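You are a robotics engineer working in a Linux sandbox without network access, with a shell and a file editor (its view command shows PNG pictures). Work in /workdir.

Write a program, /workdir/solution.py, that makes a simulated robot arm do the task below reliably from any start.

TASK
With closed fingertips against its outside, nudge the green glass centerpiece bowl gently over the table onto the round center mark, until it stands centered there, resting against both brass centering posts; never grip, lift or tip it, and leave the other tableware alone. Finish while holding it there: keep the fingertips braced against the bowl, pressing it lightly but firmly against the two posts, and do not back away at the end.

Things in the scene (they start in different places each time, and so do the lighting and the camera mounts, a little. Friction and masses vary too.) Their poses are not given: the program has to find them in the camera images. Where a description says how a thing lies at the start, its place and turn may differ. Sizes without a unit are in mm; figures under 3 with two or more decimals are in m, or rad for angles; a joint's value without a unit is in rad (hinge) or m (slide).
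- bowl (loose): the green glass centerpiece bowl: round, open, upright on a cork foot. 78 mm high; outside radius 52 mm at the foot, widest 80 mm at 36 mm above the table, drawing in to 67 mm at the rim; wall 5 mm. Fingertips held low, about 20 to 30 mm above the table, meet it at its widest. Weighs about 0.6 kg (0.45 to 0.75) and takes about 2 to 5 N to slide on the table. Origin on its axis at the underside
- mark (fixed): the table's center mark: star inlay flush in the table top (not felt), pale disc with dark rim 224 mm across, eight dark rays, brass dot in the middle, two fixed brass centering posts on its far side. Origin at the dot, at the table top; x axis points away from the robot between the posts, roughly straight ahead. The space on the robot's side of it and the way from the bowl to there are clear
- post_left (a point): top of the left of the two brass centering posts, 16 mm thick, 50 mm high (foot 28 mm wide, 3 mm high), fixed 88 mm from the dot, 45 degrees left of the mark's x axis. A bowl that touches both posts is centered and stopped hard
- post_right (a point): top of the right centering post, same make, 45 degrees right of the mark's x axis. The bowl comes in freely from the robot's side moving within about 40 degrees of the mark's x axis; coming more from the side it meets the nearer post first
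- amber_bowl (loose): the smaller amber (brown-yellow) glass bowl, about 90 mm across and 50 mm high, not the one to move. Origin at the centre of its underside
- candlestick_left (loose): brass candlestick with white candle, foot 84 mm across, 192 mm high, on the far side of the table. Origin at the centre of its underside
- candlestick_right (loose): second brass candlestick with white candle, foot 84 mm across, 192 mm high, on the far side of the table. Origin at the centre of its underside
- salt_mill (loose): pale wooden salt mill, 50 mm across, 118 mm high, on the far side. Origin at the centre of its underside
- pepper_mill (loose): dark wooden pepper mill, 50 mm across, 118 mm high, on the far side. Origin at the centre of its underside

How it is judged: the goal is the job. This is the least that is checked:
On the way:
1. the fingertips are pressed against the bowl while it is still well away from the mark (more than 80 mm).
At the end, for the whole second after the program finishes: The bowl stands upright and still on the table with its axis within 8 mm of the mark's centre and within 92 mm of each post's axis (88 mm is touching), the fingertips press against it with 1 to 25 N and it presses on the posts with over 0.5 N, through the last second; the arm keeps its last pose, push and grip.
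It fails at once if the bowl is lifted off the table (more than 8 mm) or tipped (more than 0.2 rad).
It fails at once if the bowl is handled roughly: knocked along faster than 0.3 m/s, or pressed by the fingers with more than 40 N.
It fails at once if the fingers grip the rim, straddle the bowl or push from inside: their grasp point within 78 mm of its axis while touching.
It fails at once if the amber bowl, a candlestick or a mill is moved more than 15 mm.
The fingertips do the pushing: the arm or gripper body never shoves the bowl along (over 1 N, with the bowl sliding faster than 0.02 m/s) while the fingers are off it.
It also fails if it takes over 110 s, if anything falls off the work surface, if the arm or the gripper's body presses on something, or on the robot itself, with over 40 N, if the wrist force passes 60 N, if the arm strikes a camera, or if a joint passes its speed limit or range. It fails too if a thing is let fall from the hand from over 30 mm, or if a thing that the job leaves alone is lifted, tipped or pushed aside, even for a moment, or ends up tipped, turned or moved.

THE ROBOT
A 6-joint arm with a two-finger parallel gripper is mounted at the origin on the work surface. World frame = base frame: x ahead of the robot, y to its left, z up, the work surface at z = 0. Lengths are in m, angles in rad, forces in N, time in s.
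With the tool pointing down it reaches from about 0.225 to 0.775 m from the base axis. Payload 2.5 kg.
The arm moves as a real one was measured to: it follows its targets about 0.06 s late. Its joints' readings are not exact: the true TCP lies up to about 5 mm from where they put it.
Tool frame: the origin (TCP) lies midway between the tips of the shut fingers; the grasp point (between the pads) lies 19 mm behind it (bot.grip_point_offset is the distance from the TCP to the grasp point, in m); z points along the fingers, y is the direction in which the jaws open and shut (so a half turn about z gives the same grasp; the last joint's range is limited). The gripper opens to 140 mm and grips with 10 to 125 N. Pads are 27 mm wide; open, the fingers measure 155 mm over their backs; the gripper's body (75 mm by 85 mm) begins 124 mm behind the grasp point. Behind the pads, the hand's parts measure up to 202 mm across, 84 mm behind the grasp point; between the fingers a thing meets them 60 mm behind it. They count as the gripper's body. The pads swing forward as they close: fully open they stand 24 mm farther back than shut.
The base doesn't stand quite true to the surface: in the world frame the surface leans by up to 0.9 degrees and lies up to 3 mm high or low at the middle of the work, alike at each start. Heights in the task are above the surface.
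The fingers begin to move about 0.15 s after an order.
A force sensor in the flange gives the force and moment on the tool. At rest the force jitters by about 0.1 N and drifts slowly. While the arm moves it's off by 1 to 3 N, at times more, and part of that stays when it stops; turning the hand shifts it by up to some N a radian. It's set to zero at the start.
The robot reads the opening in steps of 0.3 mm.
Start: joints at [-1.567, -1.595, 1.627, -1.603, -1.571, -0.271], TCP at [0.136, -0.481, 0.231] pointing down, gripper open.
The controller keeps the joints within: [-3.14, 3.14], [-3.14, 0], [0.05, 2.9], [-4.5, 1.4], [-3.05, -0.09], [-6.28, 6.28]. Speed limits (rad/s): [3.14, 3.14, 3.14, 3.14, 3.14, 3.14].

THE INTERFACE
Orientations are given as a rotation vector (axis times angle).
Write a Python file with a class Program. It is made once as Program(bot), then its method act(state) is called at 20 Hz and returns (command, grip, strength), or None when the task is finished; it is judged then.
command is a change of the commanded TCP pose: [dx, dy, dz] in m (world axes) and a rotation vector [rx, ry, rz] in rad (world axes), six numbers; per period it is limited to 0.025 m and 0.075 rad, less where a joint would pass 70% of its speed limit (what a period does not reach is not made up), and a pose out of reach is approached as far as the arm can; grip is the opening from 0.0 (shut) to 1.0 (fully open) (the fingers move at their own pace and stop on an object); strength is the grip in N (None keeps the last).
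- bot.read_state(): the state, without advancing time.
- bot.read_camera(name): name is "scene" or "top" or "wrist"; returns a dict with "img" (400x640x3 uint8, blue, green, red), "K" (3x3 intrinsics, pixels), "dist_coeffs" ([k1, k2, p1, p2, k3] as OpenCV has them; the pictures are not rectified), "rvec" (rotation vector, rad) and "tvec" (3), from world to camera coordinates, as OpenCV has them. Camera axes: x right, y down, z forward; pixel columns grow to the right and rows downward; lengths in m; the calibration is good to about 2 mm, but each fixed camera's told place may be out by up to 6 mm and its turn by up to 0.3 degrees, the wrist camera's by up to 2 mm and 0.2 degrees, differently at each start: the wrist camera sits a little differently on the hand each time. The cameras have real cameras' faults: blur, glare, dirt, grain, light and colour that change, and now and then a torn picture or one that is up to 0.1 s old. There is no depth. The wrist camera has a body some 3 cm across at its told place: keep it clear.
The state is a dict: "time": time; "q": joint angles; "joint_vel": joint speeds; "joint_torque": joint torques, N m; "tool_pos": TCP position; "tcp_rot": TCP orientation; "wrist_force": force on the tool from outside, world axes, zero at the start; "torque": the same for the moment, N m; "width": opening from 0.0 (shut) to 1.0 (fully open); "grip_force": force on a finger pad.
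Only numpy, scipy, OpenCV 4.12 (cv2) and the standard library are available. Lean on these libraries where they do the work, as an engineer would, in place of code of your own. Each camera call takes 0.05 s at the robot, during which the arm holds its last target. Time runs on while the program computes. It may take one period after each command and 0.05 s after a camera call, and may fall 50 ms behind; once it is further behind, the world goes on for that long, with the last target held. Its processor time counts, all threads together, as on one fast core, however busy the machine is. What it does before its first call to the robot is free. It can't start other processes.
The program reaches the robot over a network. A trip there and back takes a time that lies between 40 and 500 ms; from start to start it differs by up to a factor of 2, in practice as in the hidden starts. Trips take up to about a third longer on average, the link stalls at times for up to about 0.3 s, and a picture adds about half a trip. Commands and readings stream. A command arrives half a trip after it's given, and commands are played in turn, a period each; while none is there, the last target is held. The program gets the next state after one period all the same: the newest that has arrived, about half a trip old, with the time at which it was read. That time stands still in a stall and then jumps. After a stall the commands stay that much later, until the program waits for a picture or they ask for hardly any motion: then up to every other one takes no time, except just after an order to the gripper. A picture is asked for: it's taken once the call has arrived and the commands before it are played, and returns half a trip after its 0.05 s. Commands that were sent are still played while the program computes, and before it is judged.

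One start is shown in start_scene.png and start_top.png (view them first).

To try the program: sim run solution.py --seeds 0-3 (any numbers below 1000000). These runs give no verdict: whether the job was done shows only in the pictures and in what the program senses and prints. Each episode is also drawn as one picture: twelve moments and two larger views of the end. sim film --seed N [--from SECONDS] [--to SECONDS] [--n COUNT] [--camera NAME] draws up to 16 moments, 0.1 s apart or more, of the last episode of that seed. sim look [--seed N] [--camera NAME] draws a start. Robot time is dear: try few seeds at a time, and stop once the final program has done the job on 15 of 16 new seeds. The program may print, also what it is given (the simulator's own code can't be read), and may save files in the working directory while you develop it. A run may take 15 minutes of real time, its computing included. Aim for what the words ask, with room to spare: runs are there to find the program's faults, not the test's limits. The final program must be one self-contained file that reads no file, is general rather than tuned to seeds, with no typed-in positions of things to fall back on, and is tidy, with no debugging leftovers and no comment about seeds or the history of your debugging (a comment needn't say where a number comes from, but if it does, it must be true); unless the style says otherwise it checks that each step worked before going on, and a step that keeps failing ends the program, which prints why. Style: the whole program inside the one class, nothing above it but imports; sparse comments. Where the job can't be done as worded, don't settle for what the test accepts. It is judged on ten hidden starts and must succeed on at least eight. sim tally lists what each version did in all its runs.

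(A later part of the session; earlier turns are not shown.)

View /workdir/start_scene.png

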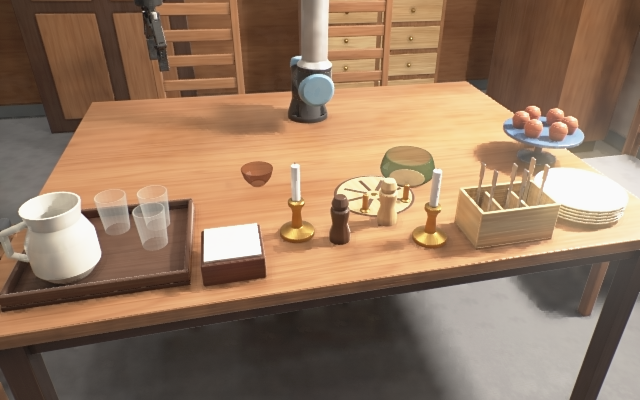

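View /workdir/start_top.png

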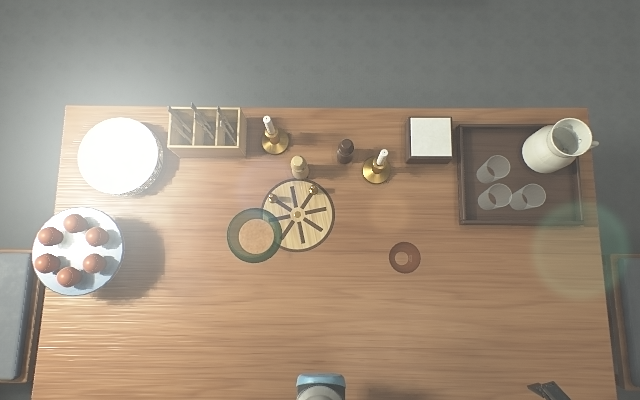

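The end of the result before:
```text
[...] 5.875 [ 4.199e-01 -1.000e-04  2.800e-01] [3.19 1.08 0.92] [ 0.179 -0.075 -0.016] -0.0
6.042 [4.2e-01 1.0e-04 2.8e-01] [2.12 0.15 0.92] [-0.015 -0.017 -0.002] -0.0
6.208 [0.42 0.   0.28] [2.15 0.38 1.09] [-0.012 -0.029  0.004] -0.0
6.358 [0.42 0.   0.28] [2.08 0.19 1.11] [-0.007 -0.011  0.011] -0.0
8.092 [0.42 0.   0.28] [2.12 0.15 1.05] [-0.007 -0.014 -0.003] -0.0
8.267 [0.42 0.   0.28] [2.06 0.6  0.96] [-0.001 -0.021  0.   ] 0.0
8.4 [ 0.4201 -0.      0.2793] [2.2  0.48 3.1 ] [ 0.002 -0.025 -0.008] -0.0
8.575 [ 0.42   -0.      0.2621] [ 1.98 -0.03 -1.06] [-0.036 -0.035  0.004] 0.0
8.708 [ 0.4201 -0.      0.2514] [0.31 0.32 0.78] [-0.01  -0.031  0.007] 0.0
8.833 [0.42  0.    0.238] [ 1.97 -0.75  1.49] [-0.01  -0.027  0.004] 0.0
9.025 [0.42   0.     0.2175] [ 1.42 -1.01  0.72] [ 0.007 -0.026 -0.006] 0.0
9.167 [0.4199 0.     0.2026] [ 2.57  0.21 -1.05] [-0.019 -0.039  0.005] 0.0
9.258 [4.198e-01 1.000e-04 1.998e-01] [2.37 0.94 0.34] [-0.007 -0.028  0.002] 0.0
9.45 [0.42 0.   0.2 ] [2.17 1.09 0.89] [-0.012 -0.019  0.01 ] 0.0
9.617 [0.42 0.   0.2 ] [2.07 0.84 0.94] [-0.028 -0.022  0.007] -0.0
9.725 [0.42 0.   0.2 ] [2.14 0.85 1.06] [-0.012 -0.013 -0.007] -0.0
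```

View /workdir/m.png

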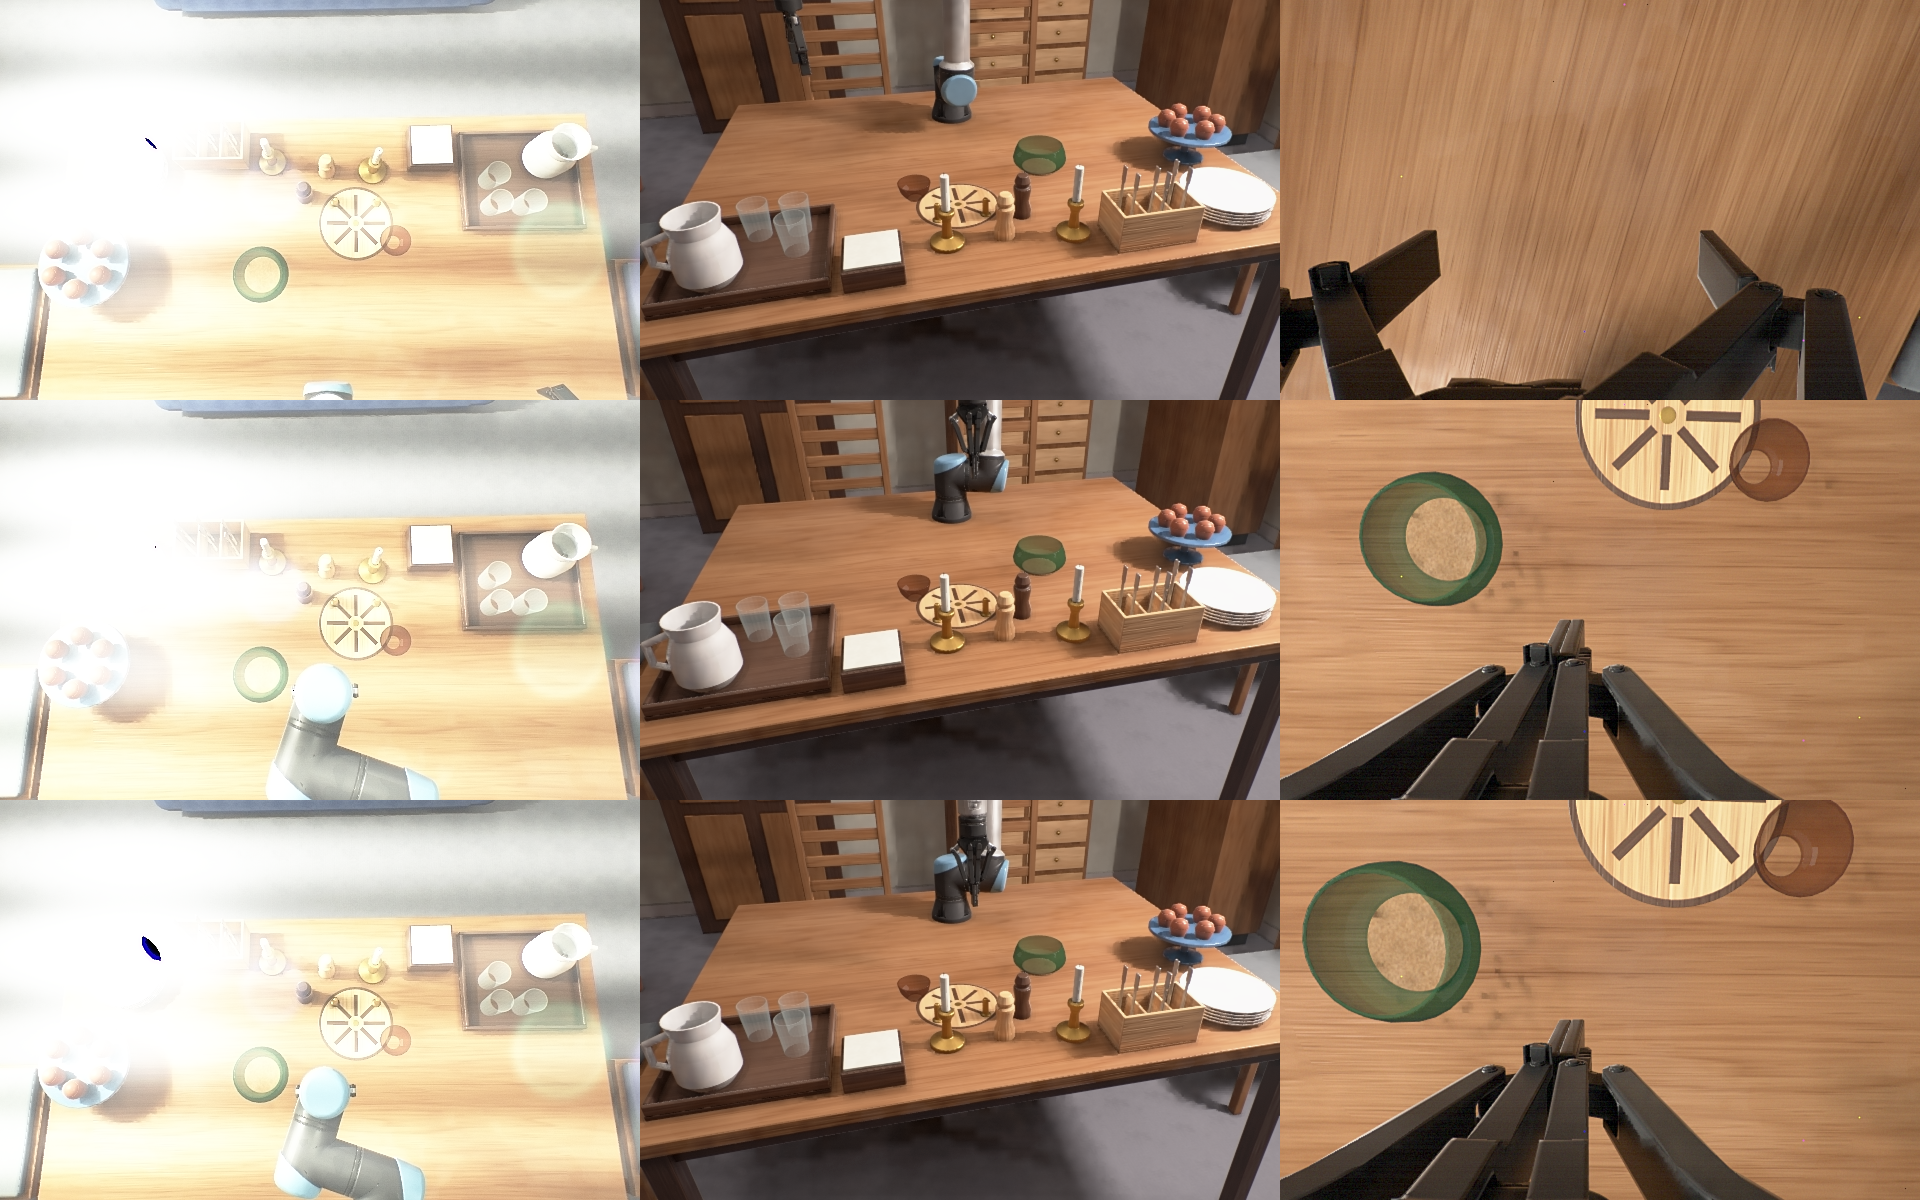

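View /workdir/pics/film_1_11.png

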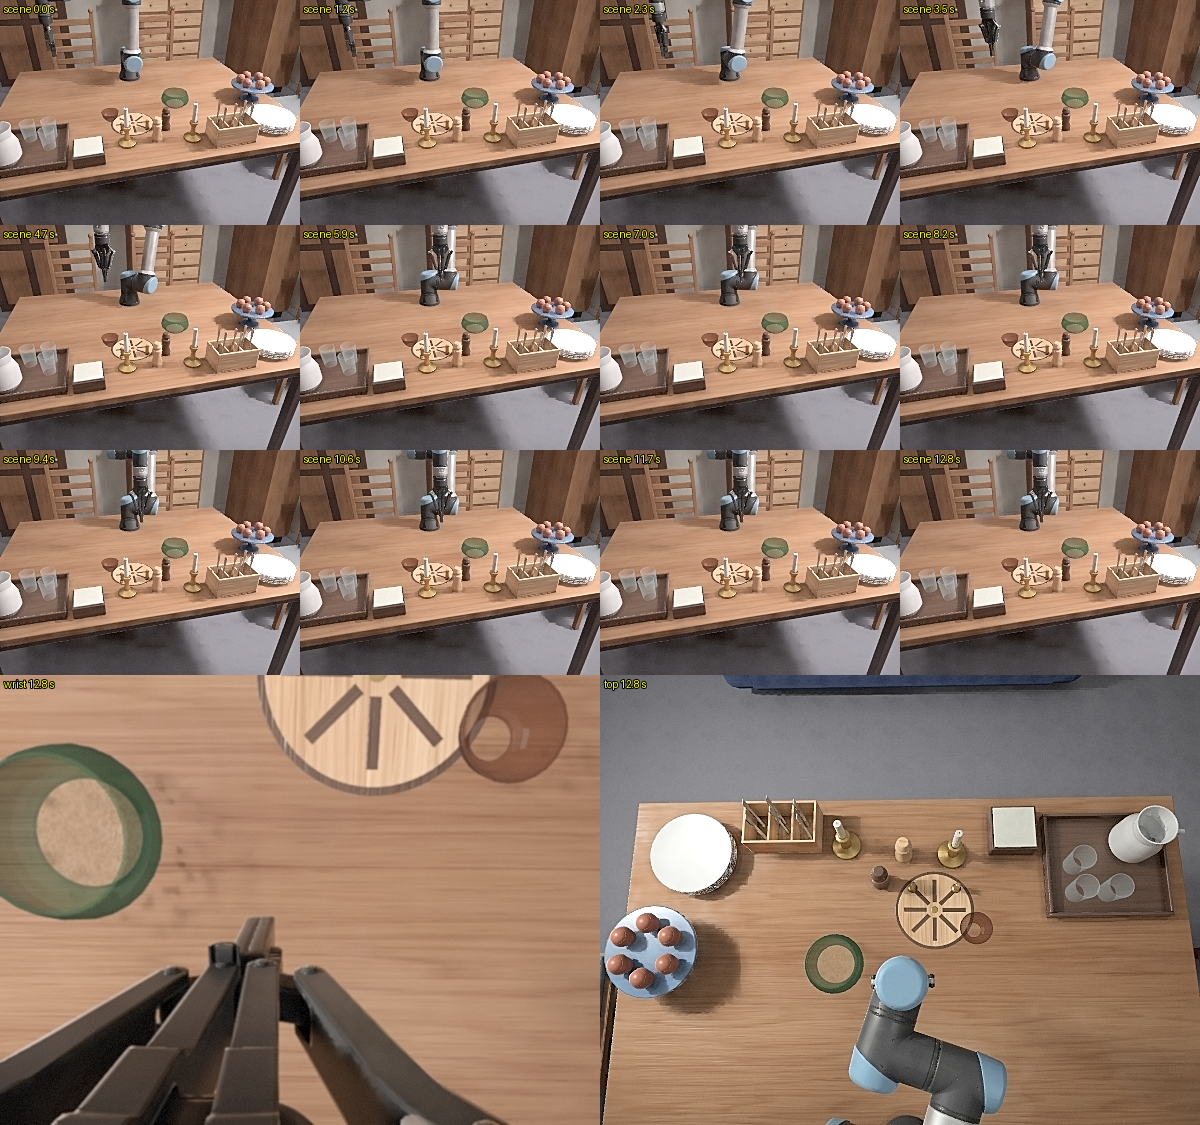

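```bash
cd /workdir; mkdir -p looks; for s in $(seq 20 67); do f=$(sim look --seed $s --camera top | awk '{print $2}'); mv $f looks/top_$s.png; done; python3 -c "
import cv2,numpy as np
im=[cv2.imread(f'looks/top_{i}.png')[110:350,160:480].copy() for i in range(20,68)]
for i,m in enumerate(im): cv2.putText(m,str(20+i),(4,232),0,.6,(255,0,0),2)
cv2.imwrite('m.png',np.vstack([np.hstack(im[i:i+6]) for i in range(0,48,6)]))
import pickle,glob
d,l=pickle.load(open(glob.glob('d/probe*')[0],'rb'))
out=[]
for k in (0,5,8):
  c=d[k][2]; xs=np.arange(.85,.35,-.001); ys=np.arange(.3,-.3,-.001)
  X,Y=np.meshgrid(xs,ys,indexing='ij'); P=np.c_[X.ravel(),Y.ravel(),0*X.ravel()]
  uv=cv2.projectPoints(P,c['rvec'],c['tvec'],c['K'],c['dist_coeffs'])[0].reshape(*X.shape,2).astype('f4')
  out.append(cv2.remap(c['img'],uv,None,1))
cv2.imwrite('m2.png',np.hstack(out))
"
```

View /workdir/m.png

View /workdir/m2.png

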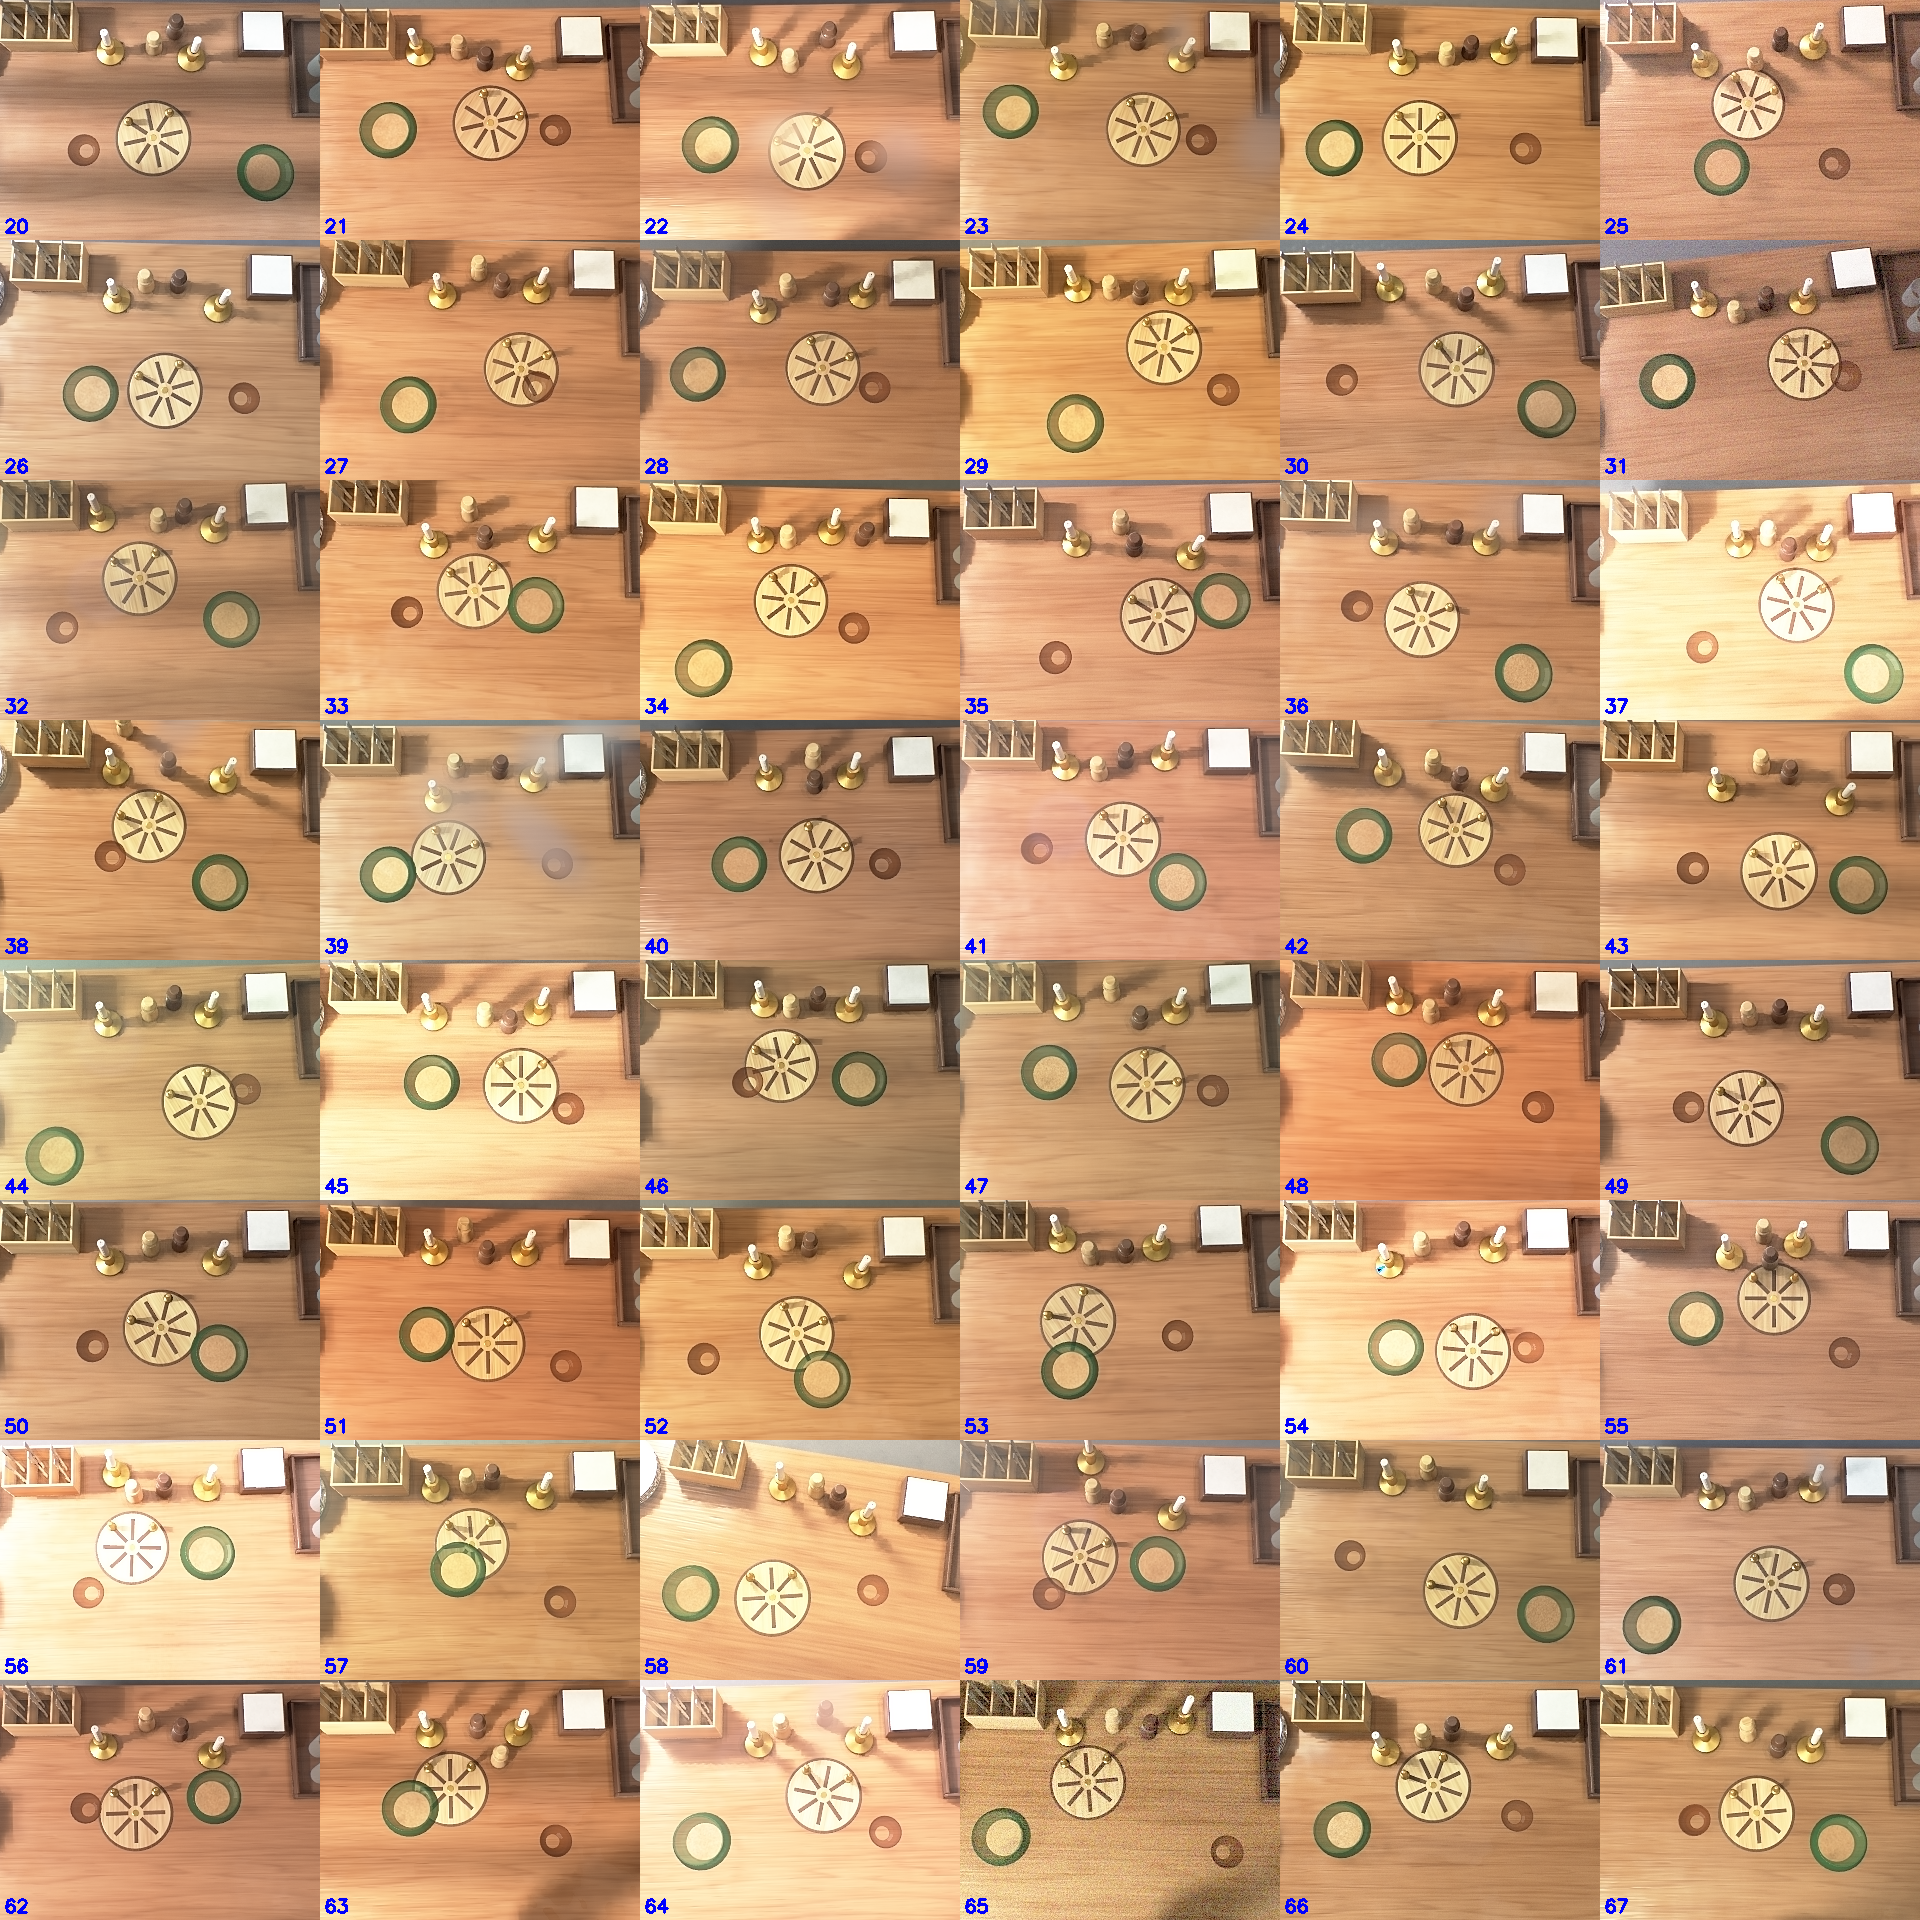

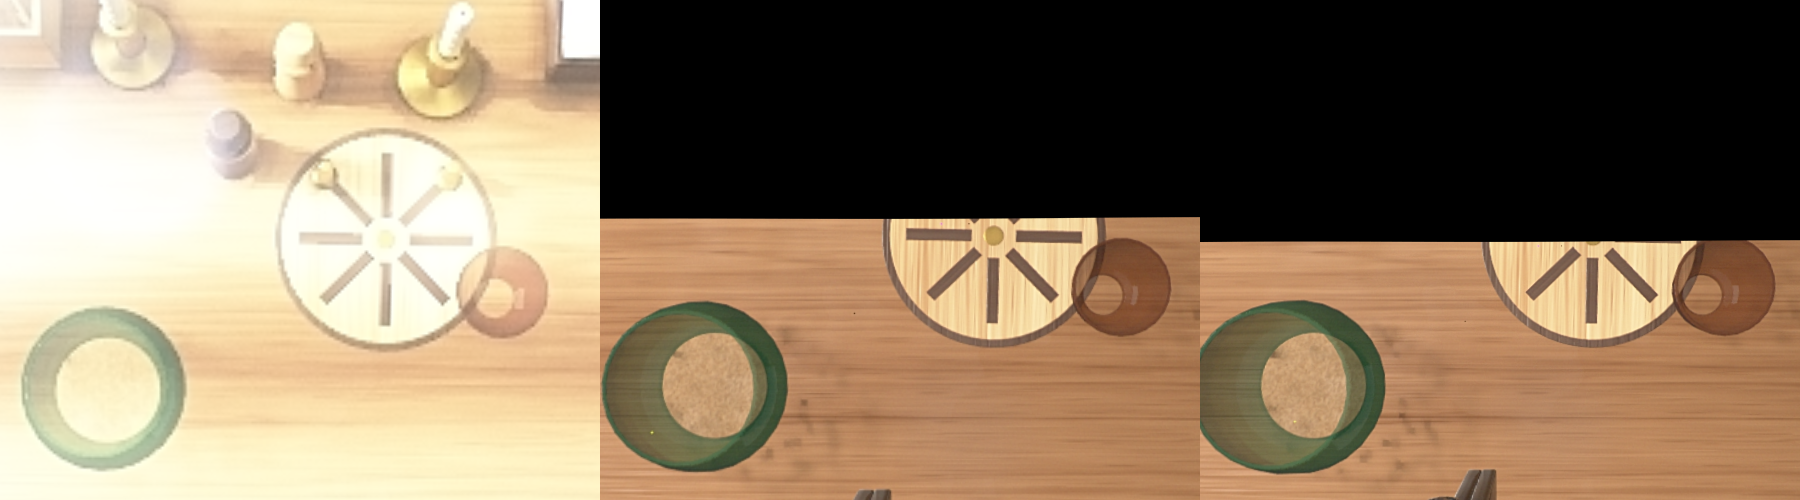

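```bash
cd /workdir; python3 -c "
import cv2,numpy as np,pickle,glob
d,l=pickle.load(open(glob.glob('d/probe*')[0],'rb'))
a=cv2.resize(d[1][2]['img'][120:260,240:460],None,fx=6,fy=6,interpolation=cv2.INTER_CUBIC)
w=d[8][2]['img']; f=np.log(cv2.GaussianBlur(w,(0,0),1).astype('f4')+8)
g=lambda x,s:cv2.cvtColor(np.clip(x*s+100,0,255).astype('u1'),8)
b=np.hstack([g(f[...,2]-f[...,1],200),g(f[...,1]-f[...,0],150),np.zeros((400,40,3),'u1')])
cv2.imwrite('m.png',np.vstack([a,b]))
"
```

View /workdir/m.png

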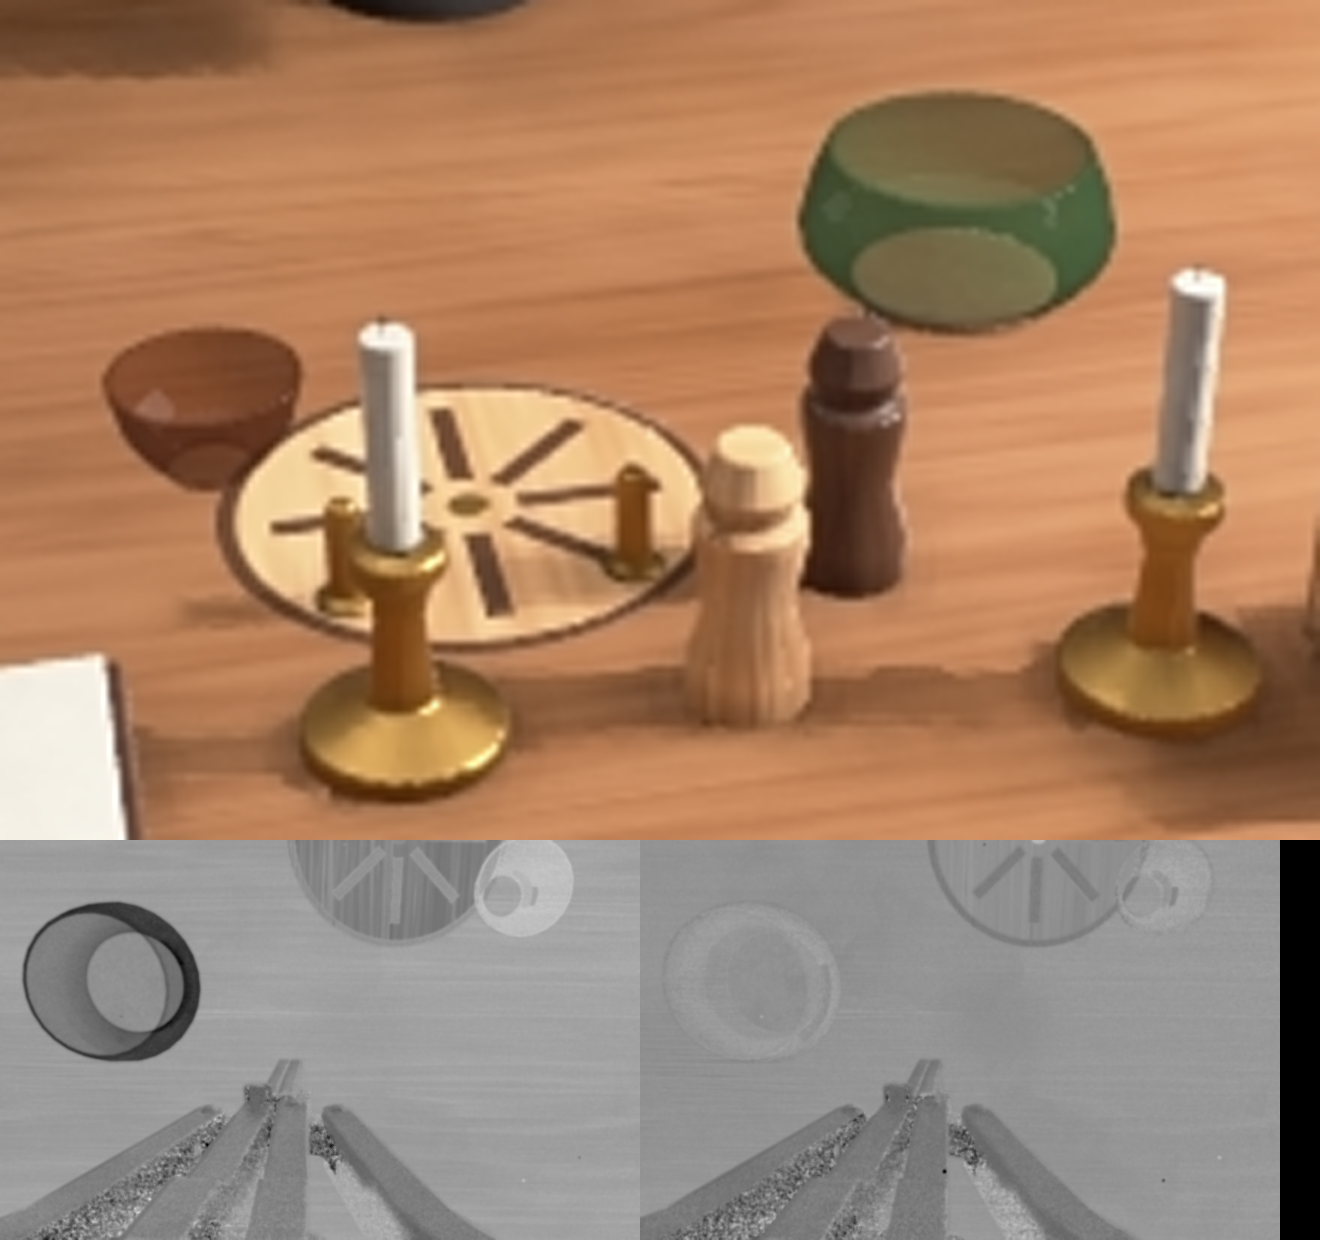

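```bash
cd /workdir; cat > solution.py <<'E'
import cv2
import numpy as np
from scipy.ndimage import gaussian_filter
from scipy.spatial.transform import Rotation


class Program:
    """Finds the tableware, nudges the bowl along a clear route and holds it against the posts."""

    PERIOD = 0.05
    TIME_LIMIT = 104.0
    # Round things: the colour channel that is higher inside the outline, and (height, radius) rings.
    SHAPES = {
        "bowl": ("green", [(0, .052), (.016, .069), (.036, .080), (.058, .076), (.078, .067)]),
        "amber": ("red", [(0, .022), (.022, .036), (.050, .045)]),
        "mark": ("light", [(0, .105)]),
        "post": ("brass", [(.003, .014), (.050, .008)]),
        "candlestick": ("brass", [(.005, .042)]),
        "pepper": ("dark", [(0, .025), (.090, .024), (.118, .014)]),
        "salt": ("green", [(0, .025), (.090, .024), (.118, .014)]),
    }
    BOWL_RADIUS = 0.080
    POST_DISTANCE = 0.088
    STANDOFF = 0.0935    # TCP to the bowl's axis, with the edges of the pads touching
    LEVER = 0.23         # force sensor to the contact on the pads
    PUSH_Z, HOVER_Z, LOOK_Z = 0.024, 0.23, 0.31
    STOP_SHORT = 0.006   # the last stretch before the posts is covered by feel
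    HOLD_FORCE = 11.0

    def __init__(self, bot):
        self.bot = bot
        self.steps = self.run()

    def act(self, state):
        self.state = state
        try:
            if state["time"] > self.TIME_LIMIT:
                raise RuntimeError("out of time")
            command = next(self.steps, None)
        except RuntimeError as why:
            print(f"Stopped: {why}")
            return None
        return None if command is None else (command, 0.0, 40.0)

    def run(self):
        self.pos = np.array(self.state["tool_pos"], float)
        self.rot = Rotation.from_rotvec(self.state["tcp_rot"])
        yield from self.survey()
        route = self.plan()
        yield from self.come_down(self.angle(route[1] - route[0]))
        yield from self.follow(route)
        yield from self.press()

    # Geometry

    @staticmethod
    def unit(angle):
        return np.stack([np.cos(angle), np.sin(angle)], -1)

    @staticmethod
    def angle(vector):
        return np.arctan2(vector[..., 1], vector[..., 0])

    @staticmethod
    def wrap(angle):
        return (angle + np.pi) % (2 * np.pi) - np.pi

    @staticmethod
    def length(vector):
        return np.hypot(vector[..., 0], vector[..., 1])

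    # Vision

    def picture(self, name):
        shot = self.bot.read_camera(name)
        K, rvec, tvec = (np.array(shot[key], float) for key in ("K", "rvec", "tvec"))
        turn = cv2.Rodrigues(rvec)[0]
        view = {"P": K @ np.c_[turn, tvec.ravel()], "eye": -turn.T @ tvec.ravel()}
        image = cv2.undistort(shot["img"], K, np.array(shot["dist_coeffs"], float))
        logs = np.log(cv2.GaussianBlur(image.astype(np.float32), (0, 0), 0.8) + 8)
        hidden = np.ones(image.shape[:2], np.uint8)
        hidden[5:-5, 6:-6] = 0
        if name == "wrist":
            sections = [(.016, .012, .002), (.021, .026, -.060), (.021, .070, -.105), (.03, .070, -.16)]
            corners = [(i * x, j * y, z) for x, y, z in sections for i in (-1, 1) for j in (-1, 1)]
            pixels = self.project(view, self.pos + self.rot.apply(corners))
            cv2.fillConvexPoly(hidden, cv2.convexHull(pixels.astype(np.int32)), 1)
        logs[hidden > 0] = np.nan
        b, g, r = cv2.split(logs)
        view.update(green=g - r, red=r - g, brass=g - b, light=g / 2, dark=-g / 2)
        return view

    @staticmethod
    def project(view, points):
        h = points @ view["P"][:, :3].T + view["P"][:, 3]
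        return (h[..., :2] / h[..., 2:]).astype(np.float32)

    def sample(self, view, channel, points):
        return cv2.remap(view[channel], self.project(view, points), None, cv2.INTER_LINEAR,
                         borderMode=cv2.BORDER_CONSTANT, borderValue=np.nan)

    def outline(self, view, shape, places, count):
        """The points that form the shape's silhouette at each place, and their outward normals."""
        z, radius = np.array(self.SHAPES[shape][1]).T
        normals = self.unit(np.arange(count) * 2 * np.pi / count)
        along = (places - view["eye"][:2]) @ normals.T
        ring = np.argmax((along[..., None] + radius) / (view["eye"][2] - z), -1)
        points = np.dstack([places[:, None] + radius[ring, None] * normals, z[ring]])
        return points, np.c_[normals, np.zeros(count)]

    def evidence(self, views, shape, places, band=0.004):
        """From -1 to 1: how consistently the shape's colour ends at its outline."""
        channel, count = self.SHAPES[shape][0], 24
        total, seen = 0.0, 0.0
        for view in views:
            points, normals = self.outline(view, shape, places, count)
            step = (self.sample(view, channel, points - band * normals)
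                    - self.sample(view, channel, points + band * normals))
            total += np.nansum(np.tanh(step / 0.06), 1)
            seen += np.isfinite(step).sum(1)
        return total / (seen + 0.2 * count)

    def search(self, views, shape, low, high, away_from=()):
        """The best place for the shape in a rectangle of the table, and the evidence for it."""
        places = np.mgrid[low[0]:high[0]:.005, low[1]:high[1]:.005].reshape(2, -1).T
        for centre, distance in away_from:
            places = places[self.length(places - centre) > distance]
        scores = self.evidence(views, shape, places)
        return places[scores.argmax()], scores.max()

    def fit(self, view, shape, place, reach=0.012):
        """Fits the shape's outline to the edges near a guess; None if too little of it fits."""
        place, swell, count = np.array(place, float), 0.0, 120
        for window in (reach, 0.005, 0.003):
            points, normals = self.outline(view, shape, place[None], count)
            offsets = swell + np.arange(-window - .002, window + .002, .0004)
            strips = self.sample(view, self.SHAPES[shape][0],
                                 points[0][:, None] + offsets[:, None] * normals[:, None])
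            edges = -gaussian_filter(strips, (0.6, 2.0), (0, 1), mode=("wrap", "nearest"), truncate=3)[:, 5:-5]
            seen = np.isfinite(edges).all(1)
            if seen.sum() < 0.25 * count:
                return None
            found = offsets[5:-5][edges[seen].argmax(1)]
            rows = np.c_[normals[seen, :2], np.ones(seen.sum())]
            change = np.array([0, 0, swell])
            for scale in np.geomspace(window, 0.001, 10):
                weighted = rows.T / (1 + ((found - rows @ change) / scale) ** 2) ** 2
                change = np.linalg.solve(weighted @ rows + np.diag([.01, .01, 3]), weighted @ found)
            place, swell = place + change[:2], change[2]
        good = np.abs(found - rows @ change) < 0.0012
        if good.sum() < 0.2 * count or good.mean() < 0.5 or abs(swell) > 0.004:
            return None
        return place

    def look(self):
        yield from self.wait(0.3)
        view = self.picture("wrist")
        self.state = self.bot.read_state()
        if np.linalg.norm(self.state["tool_pos"] - self.pos) > 0.008:
            raise RuntimeError("the arm did not get to where it was sent")
        return view

    def measure(self, shape, guess):
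        for attempt in range(4):
            self.view = yield from self.look()
            start = guess
            if attempt:
                start, _ = self.search([self.view], shape, guess - 0.03, guess + 0.03)
            place = self.fit(self.view, shape, start)
            if place is not None:
                return place
        raise RuntimeError(f"the wrist camera cannot make out the {shape}")

    def find(self, views, shape, away_from=()):
        for _ in range(3):
            place, score = self.search(views, shape, (0.30, -0.45), (0.78, 0.45), away_from)
            if score > 0.45:
                return place
            views.append((yield from self.look()))
        raise RuntimeError(f"cannot find the {shape}")

    def mark_axis(self, views):
        """The rays give the mark's turn to within an eighth; the posts tell which eighth."""
        angles = np.arange(180) * 2 * np.pi / 180
        rings = self.mark + np.linspace(.035, .07, 8)[:, None, None] * self.unit(angles)
        shade = self.sample(views[-1], "dark", np.dstack([rings, np.zeros(rings.shape[:2])]))
        phase = np.angle(np.nansum((shade - np.nanmean(shade)) * np.exp(8j * angles))) / 8
        rays = phase + np.arange(-2, 3) * np.pi / 4
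        brass = self.evidence(views, "post", self.mark + self.POST_DISTANCE * self.unit(rays), 0.003)
        pairs = brass[:-2] + brass[2:]
        second, best = np.sort(pairs)[-2:]
        if best - second < 0.15:
            raise RuntimeError("cannot tell where the posts stand")
        return rays[1 + pairs.argmax()]

    def survey(self):
        views = [self.picture("top")]
        yield from self.move((0.58, 0.0, self.LOOK_Z), 0.0)
        views.append((yield from self.look()))
        mark = yield from self.find(views, "mark")
        self.camera_offset = views[1]["eye"][:2] - self.pos[:2]
        self.mark = yield from self.measure_from_above("mark", mark, 0.27)
        views.append(self.view)
        self.axis = self.mark_axis(views)
        self.posts = self.mark + self.POST_DISTANCE * self.unit(self.axis + np.array([-1, 1]) * np.pi / 4)
        self.bowl = yield from self.find(views, "bowl")
        self.amber = yield from self.find(views, "amber", [(self.bowl, 0.11)])
        if self.length(self.amber - self.mark) < 0.2:
            self.amber = yield from self.measure_from_above("amber", self.amber, 0.27)
        self.tall = []
        taken = [(self.bowl, 0.1), (self.mark, 0.11), (self.amber, 0.06)]
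        for shape in ("candlestick", "candlestick", "pepper", "salt"):
            place, score = self.search(views, shape, (self.mark[0], -0.33), (0.92, 0.33), taken)
            if score > 0.35:
                self.tall.append(place)
                taken.append((place, 0.05))
        self.bowl = yield from self.measure_from_above("bowl", self.bowl, self.HOVER_Z)

    def measure_from_above(self, shape, guess, height):
        yield from self.move((*(guess - self.camera_offset), height), 0.0)
        return (yield from self.measure(shape, guess))

    # Planning

    def hand_cost(self, bowl, heading):
        """Penalty for the hand standing behind the bowl too near to things, or out of reach."""
        tip = bowl - (self.STANDOFF + 0.005) * self.unit(heading)
        obstacles = ([(self.amber, 0.07), (self.posts[0], 0.03), (self.posts[1], 0.03)]
                     + [(place, 0.085) for place in self.tall])
        gaps = [self.length(tip - place) - size for place, size in obstacles] + [0.765 - self.length(tip)]
        return sum(np.exp(np.minimum(-gap / 0.01, 8)) for gap in gaps) * 20

    def plan(self):
        """The cheapest route of three straight legs, the last of which leads in between the posts."""
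        grid = np.meshgrid(np.radians(np.arange(-44, 45, 4)), (.03, .06, .09, .12),
                           np.arange(-3, 4) * .03, np.arange(-3, 4) * .03)
        slant, run_in, dx, dy = (values.ravel() for values in grid)
        inward = self.unit(self.axis + slant)
        gate = self.mark - run_in[:, None] * inward
        via = (self.bowl + gate) / 2 + np.c_[dx, dy]
        routes = np.stack([np.broadcast_to(self.bowl, via.shape), via, gate,
                           self.mark - self.STOP_SHORT * inward], 1)
        legs = np.diff(routes, axis=1)
        lengths, headings = self.length(legs), self.angle(legs)
        turns = self.wrap(np.diff(headings, axis=1))
        points = routes[:, :3, None] + legs[:, :, None] * np.linspace(0, 1, 10)[:, None]

        amber_gap = self.length(points - self.amber) - self.BOWL_RADIUS - 0.043
        density = 1 + 30 * np.exp(np.minimum(-amber_gap / 0.007, 8)) + self.hand_cost(points, headings[..., None])
        for place in self.tall:
            density += 20 * np.exp(np.minimum((0.11 - self.length(points - place)) / 0.007, 8))
        for post in self.posts:
            density[:, :2] += 10 * np.exp(np.minimum((0.088 - self.length(points[:, :2] - post)) / 0.004, 8))
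        cost = (density.mean(2) * lengths).sum(1) + 0.03 * (turns ** 2).sum(1) + 0.25 * slant ** 2
        cost += 0.02 * self.hand_cost(routes[:, 1:3], headings[:, :2] + turns / 2).sum(1)
        cost += 0.03 * self.hand_cost(self.bowl, headings[:, 0])
        usable = (amber_gap.min((1, 2)) > 0) & (lengths.min(1) > 0.015) & (np.abs(headings).max(1) < 2.7)
        if not usable.any() or self.length(self.amber - self.mark) < self.BOWL_RADIUS + 0.042:
            raise RuntimeError("the amber bowl is in the way: the bowl cannot be centered without shoving it")
        return routes[np.where(usable, cost, np.inf).argmin()]

    # Motion

    def command(self, pos, yaw):
        rot = Rotation.from_euler("xz", (np.pi, yaw))
        change = np.r_[pos - self.pos, (rot * self.rot.inv()).as_rotvec()]
        self.pos, self.rot = np.array(pos, float), rot
        return change

    @property
    def yaw(self):
        return self.angle(self.rot.apply((1, 0, 0)))

    def wait(self, seconds):
        for _ in range(round(seconds / self.PERIOD)):
            yield np.zeros(6)

    def ease(self, seconds):
        count = max(4, int(np.ceil(seconds / self.PERIOD)))
        return (1 - np.cos(np.pi * np.arange(1, count + 1) / count)) / 2

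    def move(self, goal, yaw, speed=0.2):
        start, start_yaw = self.pos, self.yaw
        shift = np.array(goal) - start
        distance = np.linalg.norm(shift)
        for share in self.ease(max(distance / speed, 2.2 * distance ** 0.5, abs(yaw - start_yaw) / 0.8)):
            yield self.command(start + share * shift, start_yaw + share * (yaw - start_yaw))

    def guarded(self, motion, limit=20.0):
        for command in motion:
            if np.linalg.norm(self.state["wrist_force"] - self.force_zero) > limit:
                yield -command
                raise RuntimeError("the hand met unexpected resistance")
            yield command

    def behind(self, heading, gap):
        return np.r_[self.bowl - (self.STANDOFF + gap) * self.unit(heading), self.PUSH_Z]

    def tare(self):
        readings = []
        for command in self.wait(0.3):
            yield command
            readings.append(np.r_[self.state["wrist_force"], self.state["torque"]])
        self.force_zero, self.torque_zero = np.split(np.mean(readings, 0), 2)

    def push_force(self):
        """The horizontal force on the bowl, from the moment, which motion disturbs less than the force."""
        mx, my, _ = self.state["torque"] - self.torque_zero
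        return np.array([my, -mx]) / self.LEVER

    def come_down(self, heading):
        yield from self.move((*self.behind(heading, 0.012)[:2], self.HOVER_Z), heading)
        yield from self.move((*self.pos[:2], 0.11), heading, 0.12)
        self.bowl = yield from self.measure("bowl", self.bowl)
        yield from self.tare()
        yield from self.guarded(self.move(self.behind(heading, 0.010), heading, 0.06))
        self.bowl = yield from self.measure("bowl", self.bowl)
        yield from self.tare()

    def go_round(self, heading, gap):
        """Eases off the bowl and walks the fingertips round it, to face the new heading."""
        offset = self.bowl - self.pos[:2]
        start, start_gap, start_yaw = self.angle(offset), self.length(offset) - self.STANDOFF, self.yaw
        turn = self.wrap(heading - start)
        for share in self.ease(0.25 + abs(turn) / 0.6):
            ease_off = min(1.0, share * (1 + 10 * abs(turn)))
            yield self.command(self.behind(start + share * turn, start_gap + ease_off * (gap - start_gap)),
                               start_yaw + share * (heading - start_yaw))

    def nudge(self, heading, distance, speed):
        turn = abs(self.wrap(heading - self.yaw))
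        yield from self.guarded(self.go_round(heading, min(0.004, 0.001 + 0.02 * turn)))
        yield from self.guarded(self.move(self.behind(heading, -distance), heading, speed))
        self.bowl = yield from self.measure("bowl", self.bowl + distance * self.unit(heading))

    def follow(self, route):
        for leg in range(3):
            start, end = route[leg], route[leg + 1]
            direction = self.unit(self.angle(end - start))
            last, stuck = leg == 2, 0
            while (left := (end - self.bowl) @ direction) > (0.003 if last else 0.008):
                distance = left / np.ceil(left / 0.04)
                if last and left > 0.018:
                    distance = min(0.035, left - 0.012)
                aim = end - (left - max(distance, 0.02)) * direction
                swerve = np.clip(self.wrap(self.angle(aim - self.bowl) - self.angle(direction)), -0.3, 0.3)
                before = self.bowl
                yield from self.nudge(self.angle(direction) + swerve, distance,
                                      0.012 if last and left <= 0.018 else 0.035)
                stuck = stuck + 1 if (self.bowl - before) @ direction < 0.3 * distance else 0
                if stuck == 3:
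                    raise RuntimeError("the bowl does not follow the fingertips")

    def press(self):
        heading = self.axis
        yield from self.guarded(self.go_round(heading, 0.004))
        yield from self.look()
        yield from self.tare()
        yield from self.move(self.behind(heading, 0.001), heading)
        for _ in range(300):
            if self.push_force() @ self.unit(heading) > 8:
                break
            yield self.command(self.pos + np.r_[self.unit(heading), 0] * 0.00006, heading)
        yield from self.wait(3)
        self.bowl = yield from self.measure("bowl", self.bowl)
        print(self.bowl, self.fit(self.view, "mark", self.mark))
E
cat > devtail.py <<'E'


import pickle, time
Base = Program
class Program(Base):
    def __init__(s, bot):
        s.shots=[]; s.log=[]; s.ev=[]; s.phase=''
        class B:
            def read_state(_): return bot.read_state()
            def read_camera(_, n):
                c=bot.read_camera(n); s.shots.append((n,c,s.pos.copy(),s.rot.as_rotvec(),s.state['time'],s.phase)); return c
        super().__init__(B())
    def act(s, st):
        r=super().act(st)
        s.log.append((st,s.pos.copy(),s.yaw,s.phase))
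        if r is None:
            keep={k:getattr(s,k,None) for k in 'mark axis amber bowl tall route posts torque_zero force_zero'.split()}
            name='d/run_%d.pk'%(time.time()*1000%1e9)
            pickle.dump(dict(shots=s.shots,log=s.log,ev=s.ev,**keep),open(name,'wb')); print(name)
        return r
    def search(s,v,shape,*a):
        r=super().search(v,shape,*a); s.ev.append((shape,r)); s.msg=getattr(s,'msg','')+' %s:%.2f'%(shape[:4],r[1]); return r
    def fit(s,v,shape,p,*a):
        r=super().fit(v,shape,p,*a); s.ev.append(('fit',shape,len(s.shots)-1,np.array(p),r))
        if r is None: print('fit failed',shape,len(s.shots)-1)
        return r
    def plan(s):
        print(s.msg,'t',s.state['time'],'mark',s.mark.round(3),'axis %.0f'%np.degrees(s.axis),'amber dist %.3f'%s.length(s.amber-s.mark))
        s.route=super().plan(); s.phase='push'; print('route',((s.route-s.mark)*1000).round().tolist()); return s.route
    def press(s):
        s.phase='press'; print('press at',s.state['time'],((s.bowl-s.mark)*1000).round(1)); yield from super().press()
E
cat > off.py <<'E'
import pickle,glob,numpy as np,time
from scipy.spatial.transform import Rotation as R
from solution import Program
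d,l=pickle.load(open(glob.glob('d/probe*')[0],'rb'))
class B:
    def read_camera(s,n): return s.c
b=B(); p=Program(b); V=[]
for k in (0,5,8):
    b.c=d[k][2]; p.pos=d[k][3]['tool_pos']; p.rot=R.from_rotvec(d[k][3]['tcp_rot']); V.append(p.picture(d[k][1]))
for sh in p.SHAPES:
    if sh=='post': continue
    t=time.time(); r=p.search(V,sh,(.3,-.45),(.78,.45)) if sh in('bowl','mark','amber') else p.search(V,sh,(.65,-.33),(.92,.33)); print(sh,r,time.time()-t,[p.fit(v,sh,r[0]) for v in V]); setattr(p,sh,r[0])
p.axis=p.mark_axis(V[::-1]); print(p.axis)
p.posts=p.mark+.088*p.unit(p.axis+np.array([-1,1])*np.pi/4); p.tall=[]
t=time.time(); print(p.length(p.amber-p.mark),p.plan(),time.time()-t)
E
python3 off.py
```

```text
bowl (array([0.465, 0.185]), np.float64(0.7712709407011669)) 0.875756025314331 [array([0.46062085, 0.19284503]), array([0.46565299, 0.1832706 ]), array([0.46568483, 0.18361961])]
amber (array([ 0.555, -0.2  ]), np.float64(0.76888415055152)) 0.5247683525085449 [array([ 0.5523639 , -0.19399857]), array([ 0.55563083, -0.20117574]), array([ 0.55598431, -0.20008502])]
mark (array([ 0.615, -0.09 ]), np.float64(0.5512576392202667)) 0.4081306457519531 [array([ 0.61089649, -0.08506971]), array([ 0.61501994, -0.09318721]), array([ 0.61520256, -0.09239369])]
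candlestick (array([ 0.77 , -0.135]), np.float64(0.4638034767574734)) 0.16016173362731934 [array([ 0.77156895, -0.13267182]), None, None]
pepper (array([0.695, 0.065]), np.float64(0.5327033003171285)) 0.16097378730773926 [array([0.69390159, 0.06513763]), None, None]
salt (array([0.775, 0.005]), np.float64(0.4066223237249586)) 0.18027138710021973 [None, None, None]
-0.012258814783157464
0.1252996408614167 [[ 0.465       0.185     ]
 [ 0.54867689  0.00860273]
 [ 0.57235378 -0.04779455]
 [ 0.61073538 -0.08577945]] 0.05022573471069336
```

```bash
cd /workdir; python3 - <<'E'
s=open('solution.py').read()
s=s.replace('''            place, score = self.search(views, shape, (0.30, -0.45), (0.78, 0.45), away_from)
            if score > 0.45:
                return place
''','''            for group in [views] + [[view] for view in reversed(views)]:
                place, score = self.search(group, shape, (0.34, -0.42), (0.76, 0.42), away_from)
                if score > 0.55:
                    return place
''')
s=s.replace('''        self.axis = self.mark_axis(views)
''','''        self.align(views[0])
        self.axis = self.mark_axis(views)
''')
s=s.replace('''    def survey(self):''','''    def align(self, view):
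        """Shifts a fixed camera's told place so that it agrees with the wrist camera on the mark."""
        guess, _ = self.search([view], "mark", self.mark - 0.02, self.mark + 0.02)
        seen = self.fit(view, "mark", guess)
        if seen is not None:
            shift = np.r_[self.mark - seen, 0]
            view["eye"] += shift
            view["P"][:, 3] -= view["P"][:, :3] @ shift

    def survey(self):''')
open('solution.py','w').write(s)
E
cat solution.py devtail.py > dev.py; sim run dev.py --seeds 1-2
```

```text
seed 1: ran (61.74 s, 0.57 s of it while the program computed)
  peaks (forces smoothed over 0.04 s; joint_speed as a share of its limit): {'wrist_N': 8.47, 'joint_speed': 0.42}
  printed:
     mark:0.40 mark:0.75 mark:0.76 bowl:0.92 ambe:0.76 cand:0.75 cand:0.43 pepp:0.85 salt:0.53 t 11.025 mark [0.634 0.087] axis 23 amber dist 0.188
    route [[-9.0, -336.0], [-18.0, -206.0], [-26.0, -15.0], [-5.0, -3.0]]
    press at 44.1167 [-6.7 -4.7]
    [0.63561816 0.08948055] [0.6325861 0.0881525]
    d/run_216401988.pk
seed 2: ran (52.59 s, 0.96 s of it while the program computed)
  peaks (forces smoothed over 0.04 s; joint_speed as a share of its limit): {'wrist_N': 10.98, 'joint_speed': 0.52}
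  printed:
     mark:0.46 mark:0.79 mark:0.83 bowl:0.83 ambe:0.54 ambe:0.33 ambe:0.30 ambe:0.81 cand:0.47 cand:0.45 pepp:0.76 salt:0.49 t 8.625 mark [ 0.587 -0.021] axis 6 amber dist 0.291
    route [[-174.0, -97.0], [-102.0, -51.0], [-30.0, -5.0], [-6.0, -1.0]]
    press at 33.9083 [-8.9 -0.3]
    [ 0.58690037 -0.01983668] [ 0.58659024 -0.01903927]
    d/run_216359032.pk
seed 1 drawn, picture: /workdir/pics/film_3_1.png
seed 2 drawn, picture: /workdir/pics/film_3_2.png
2 run
```

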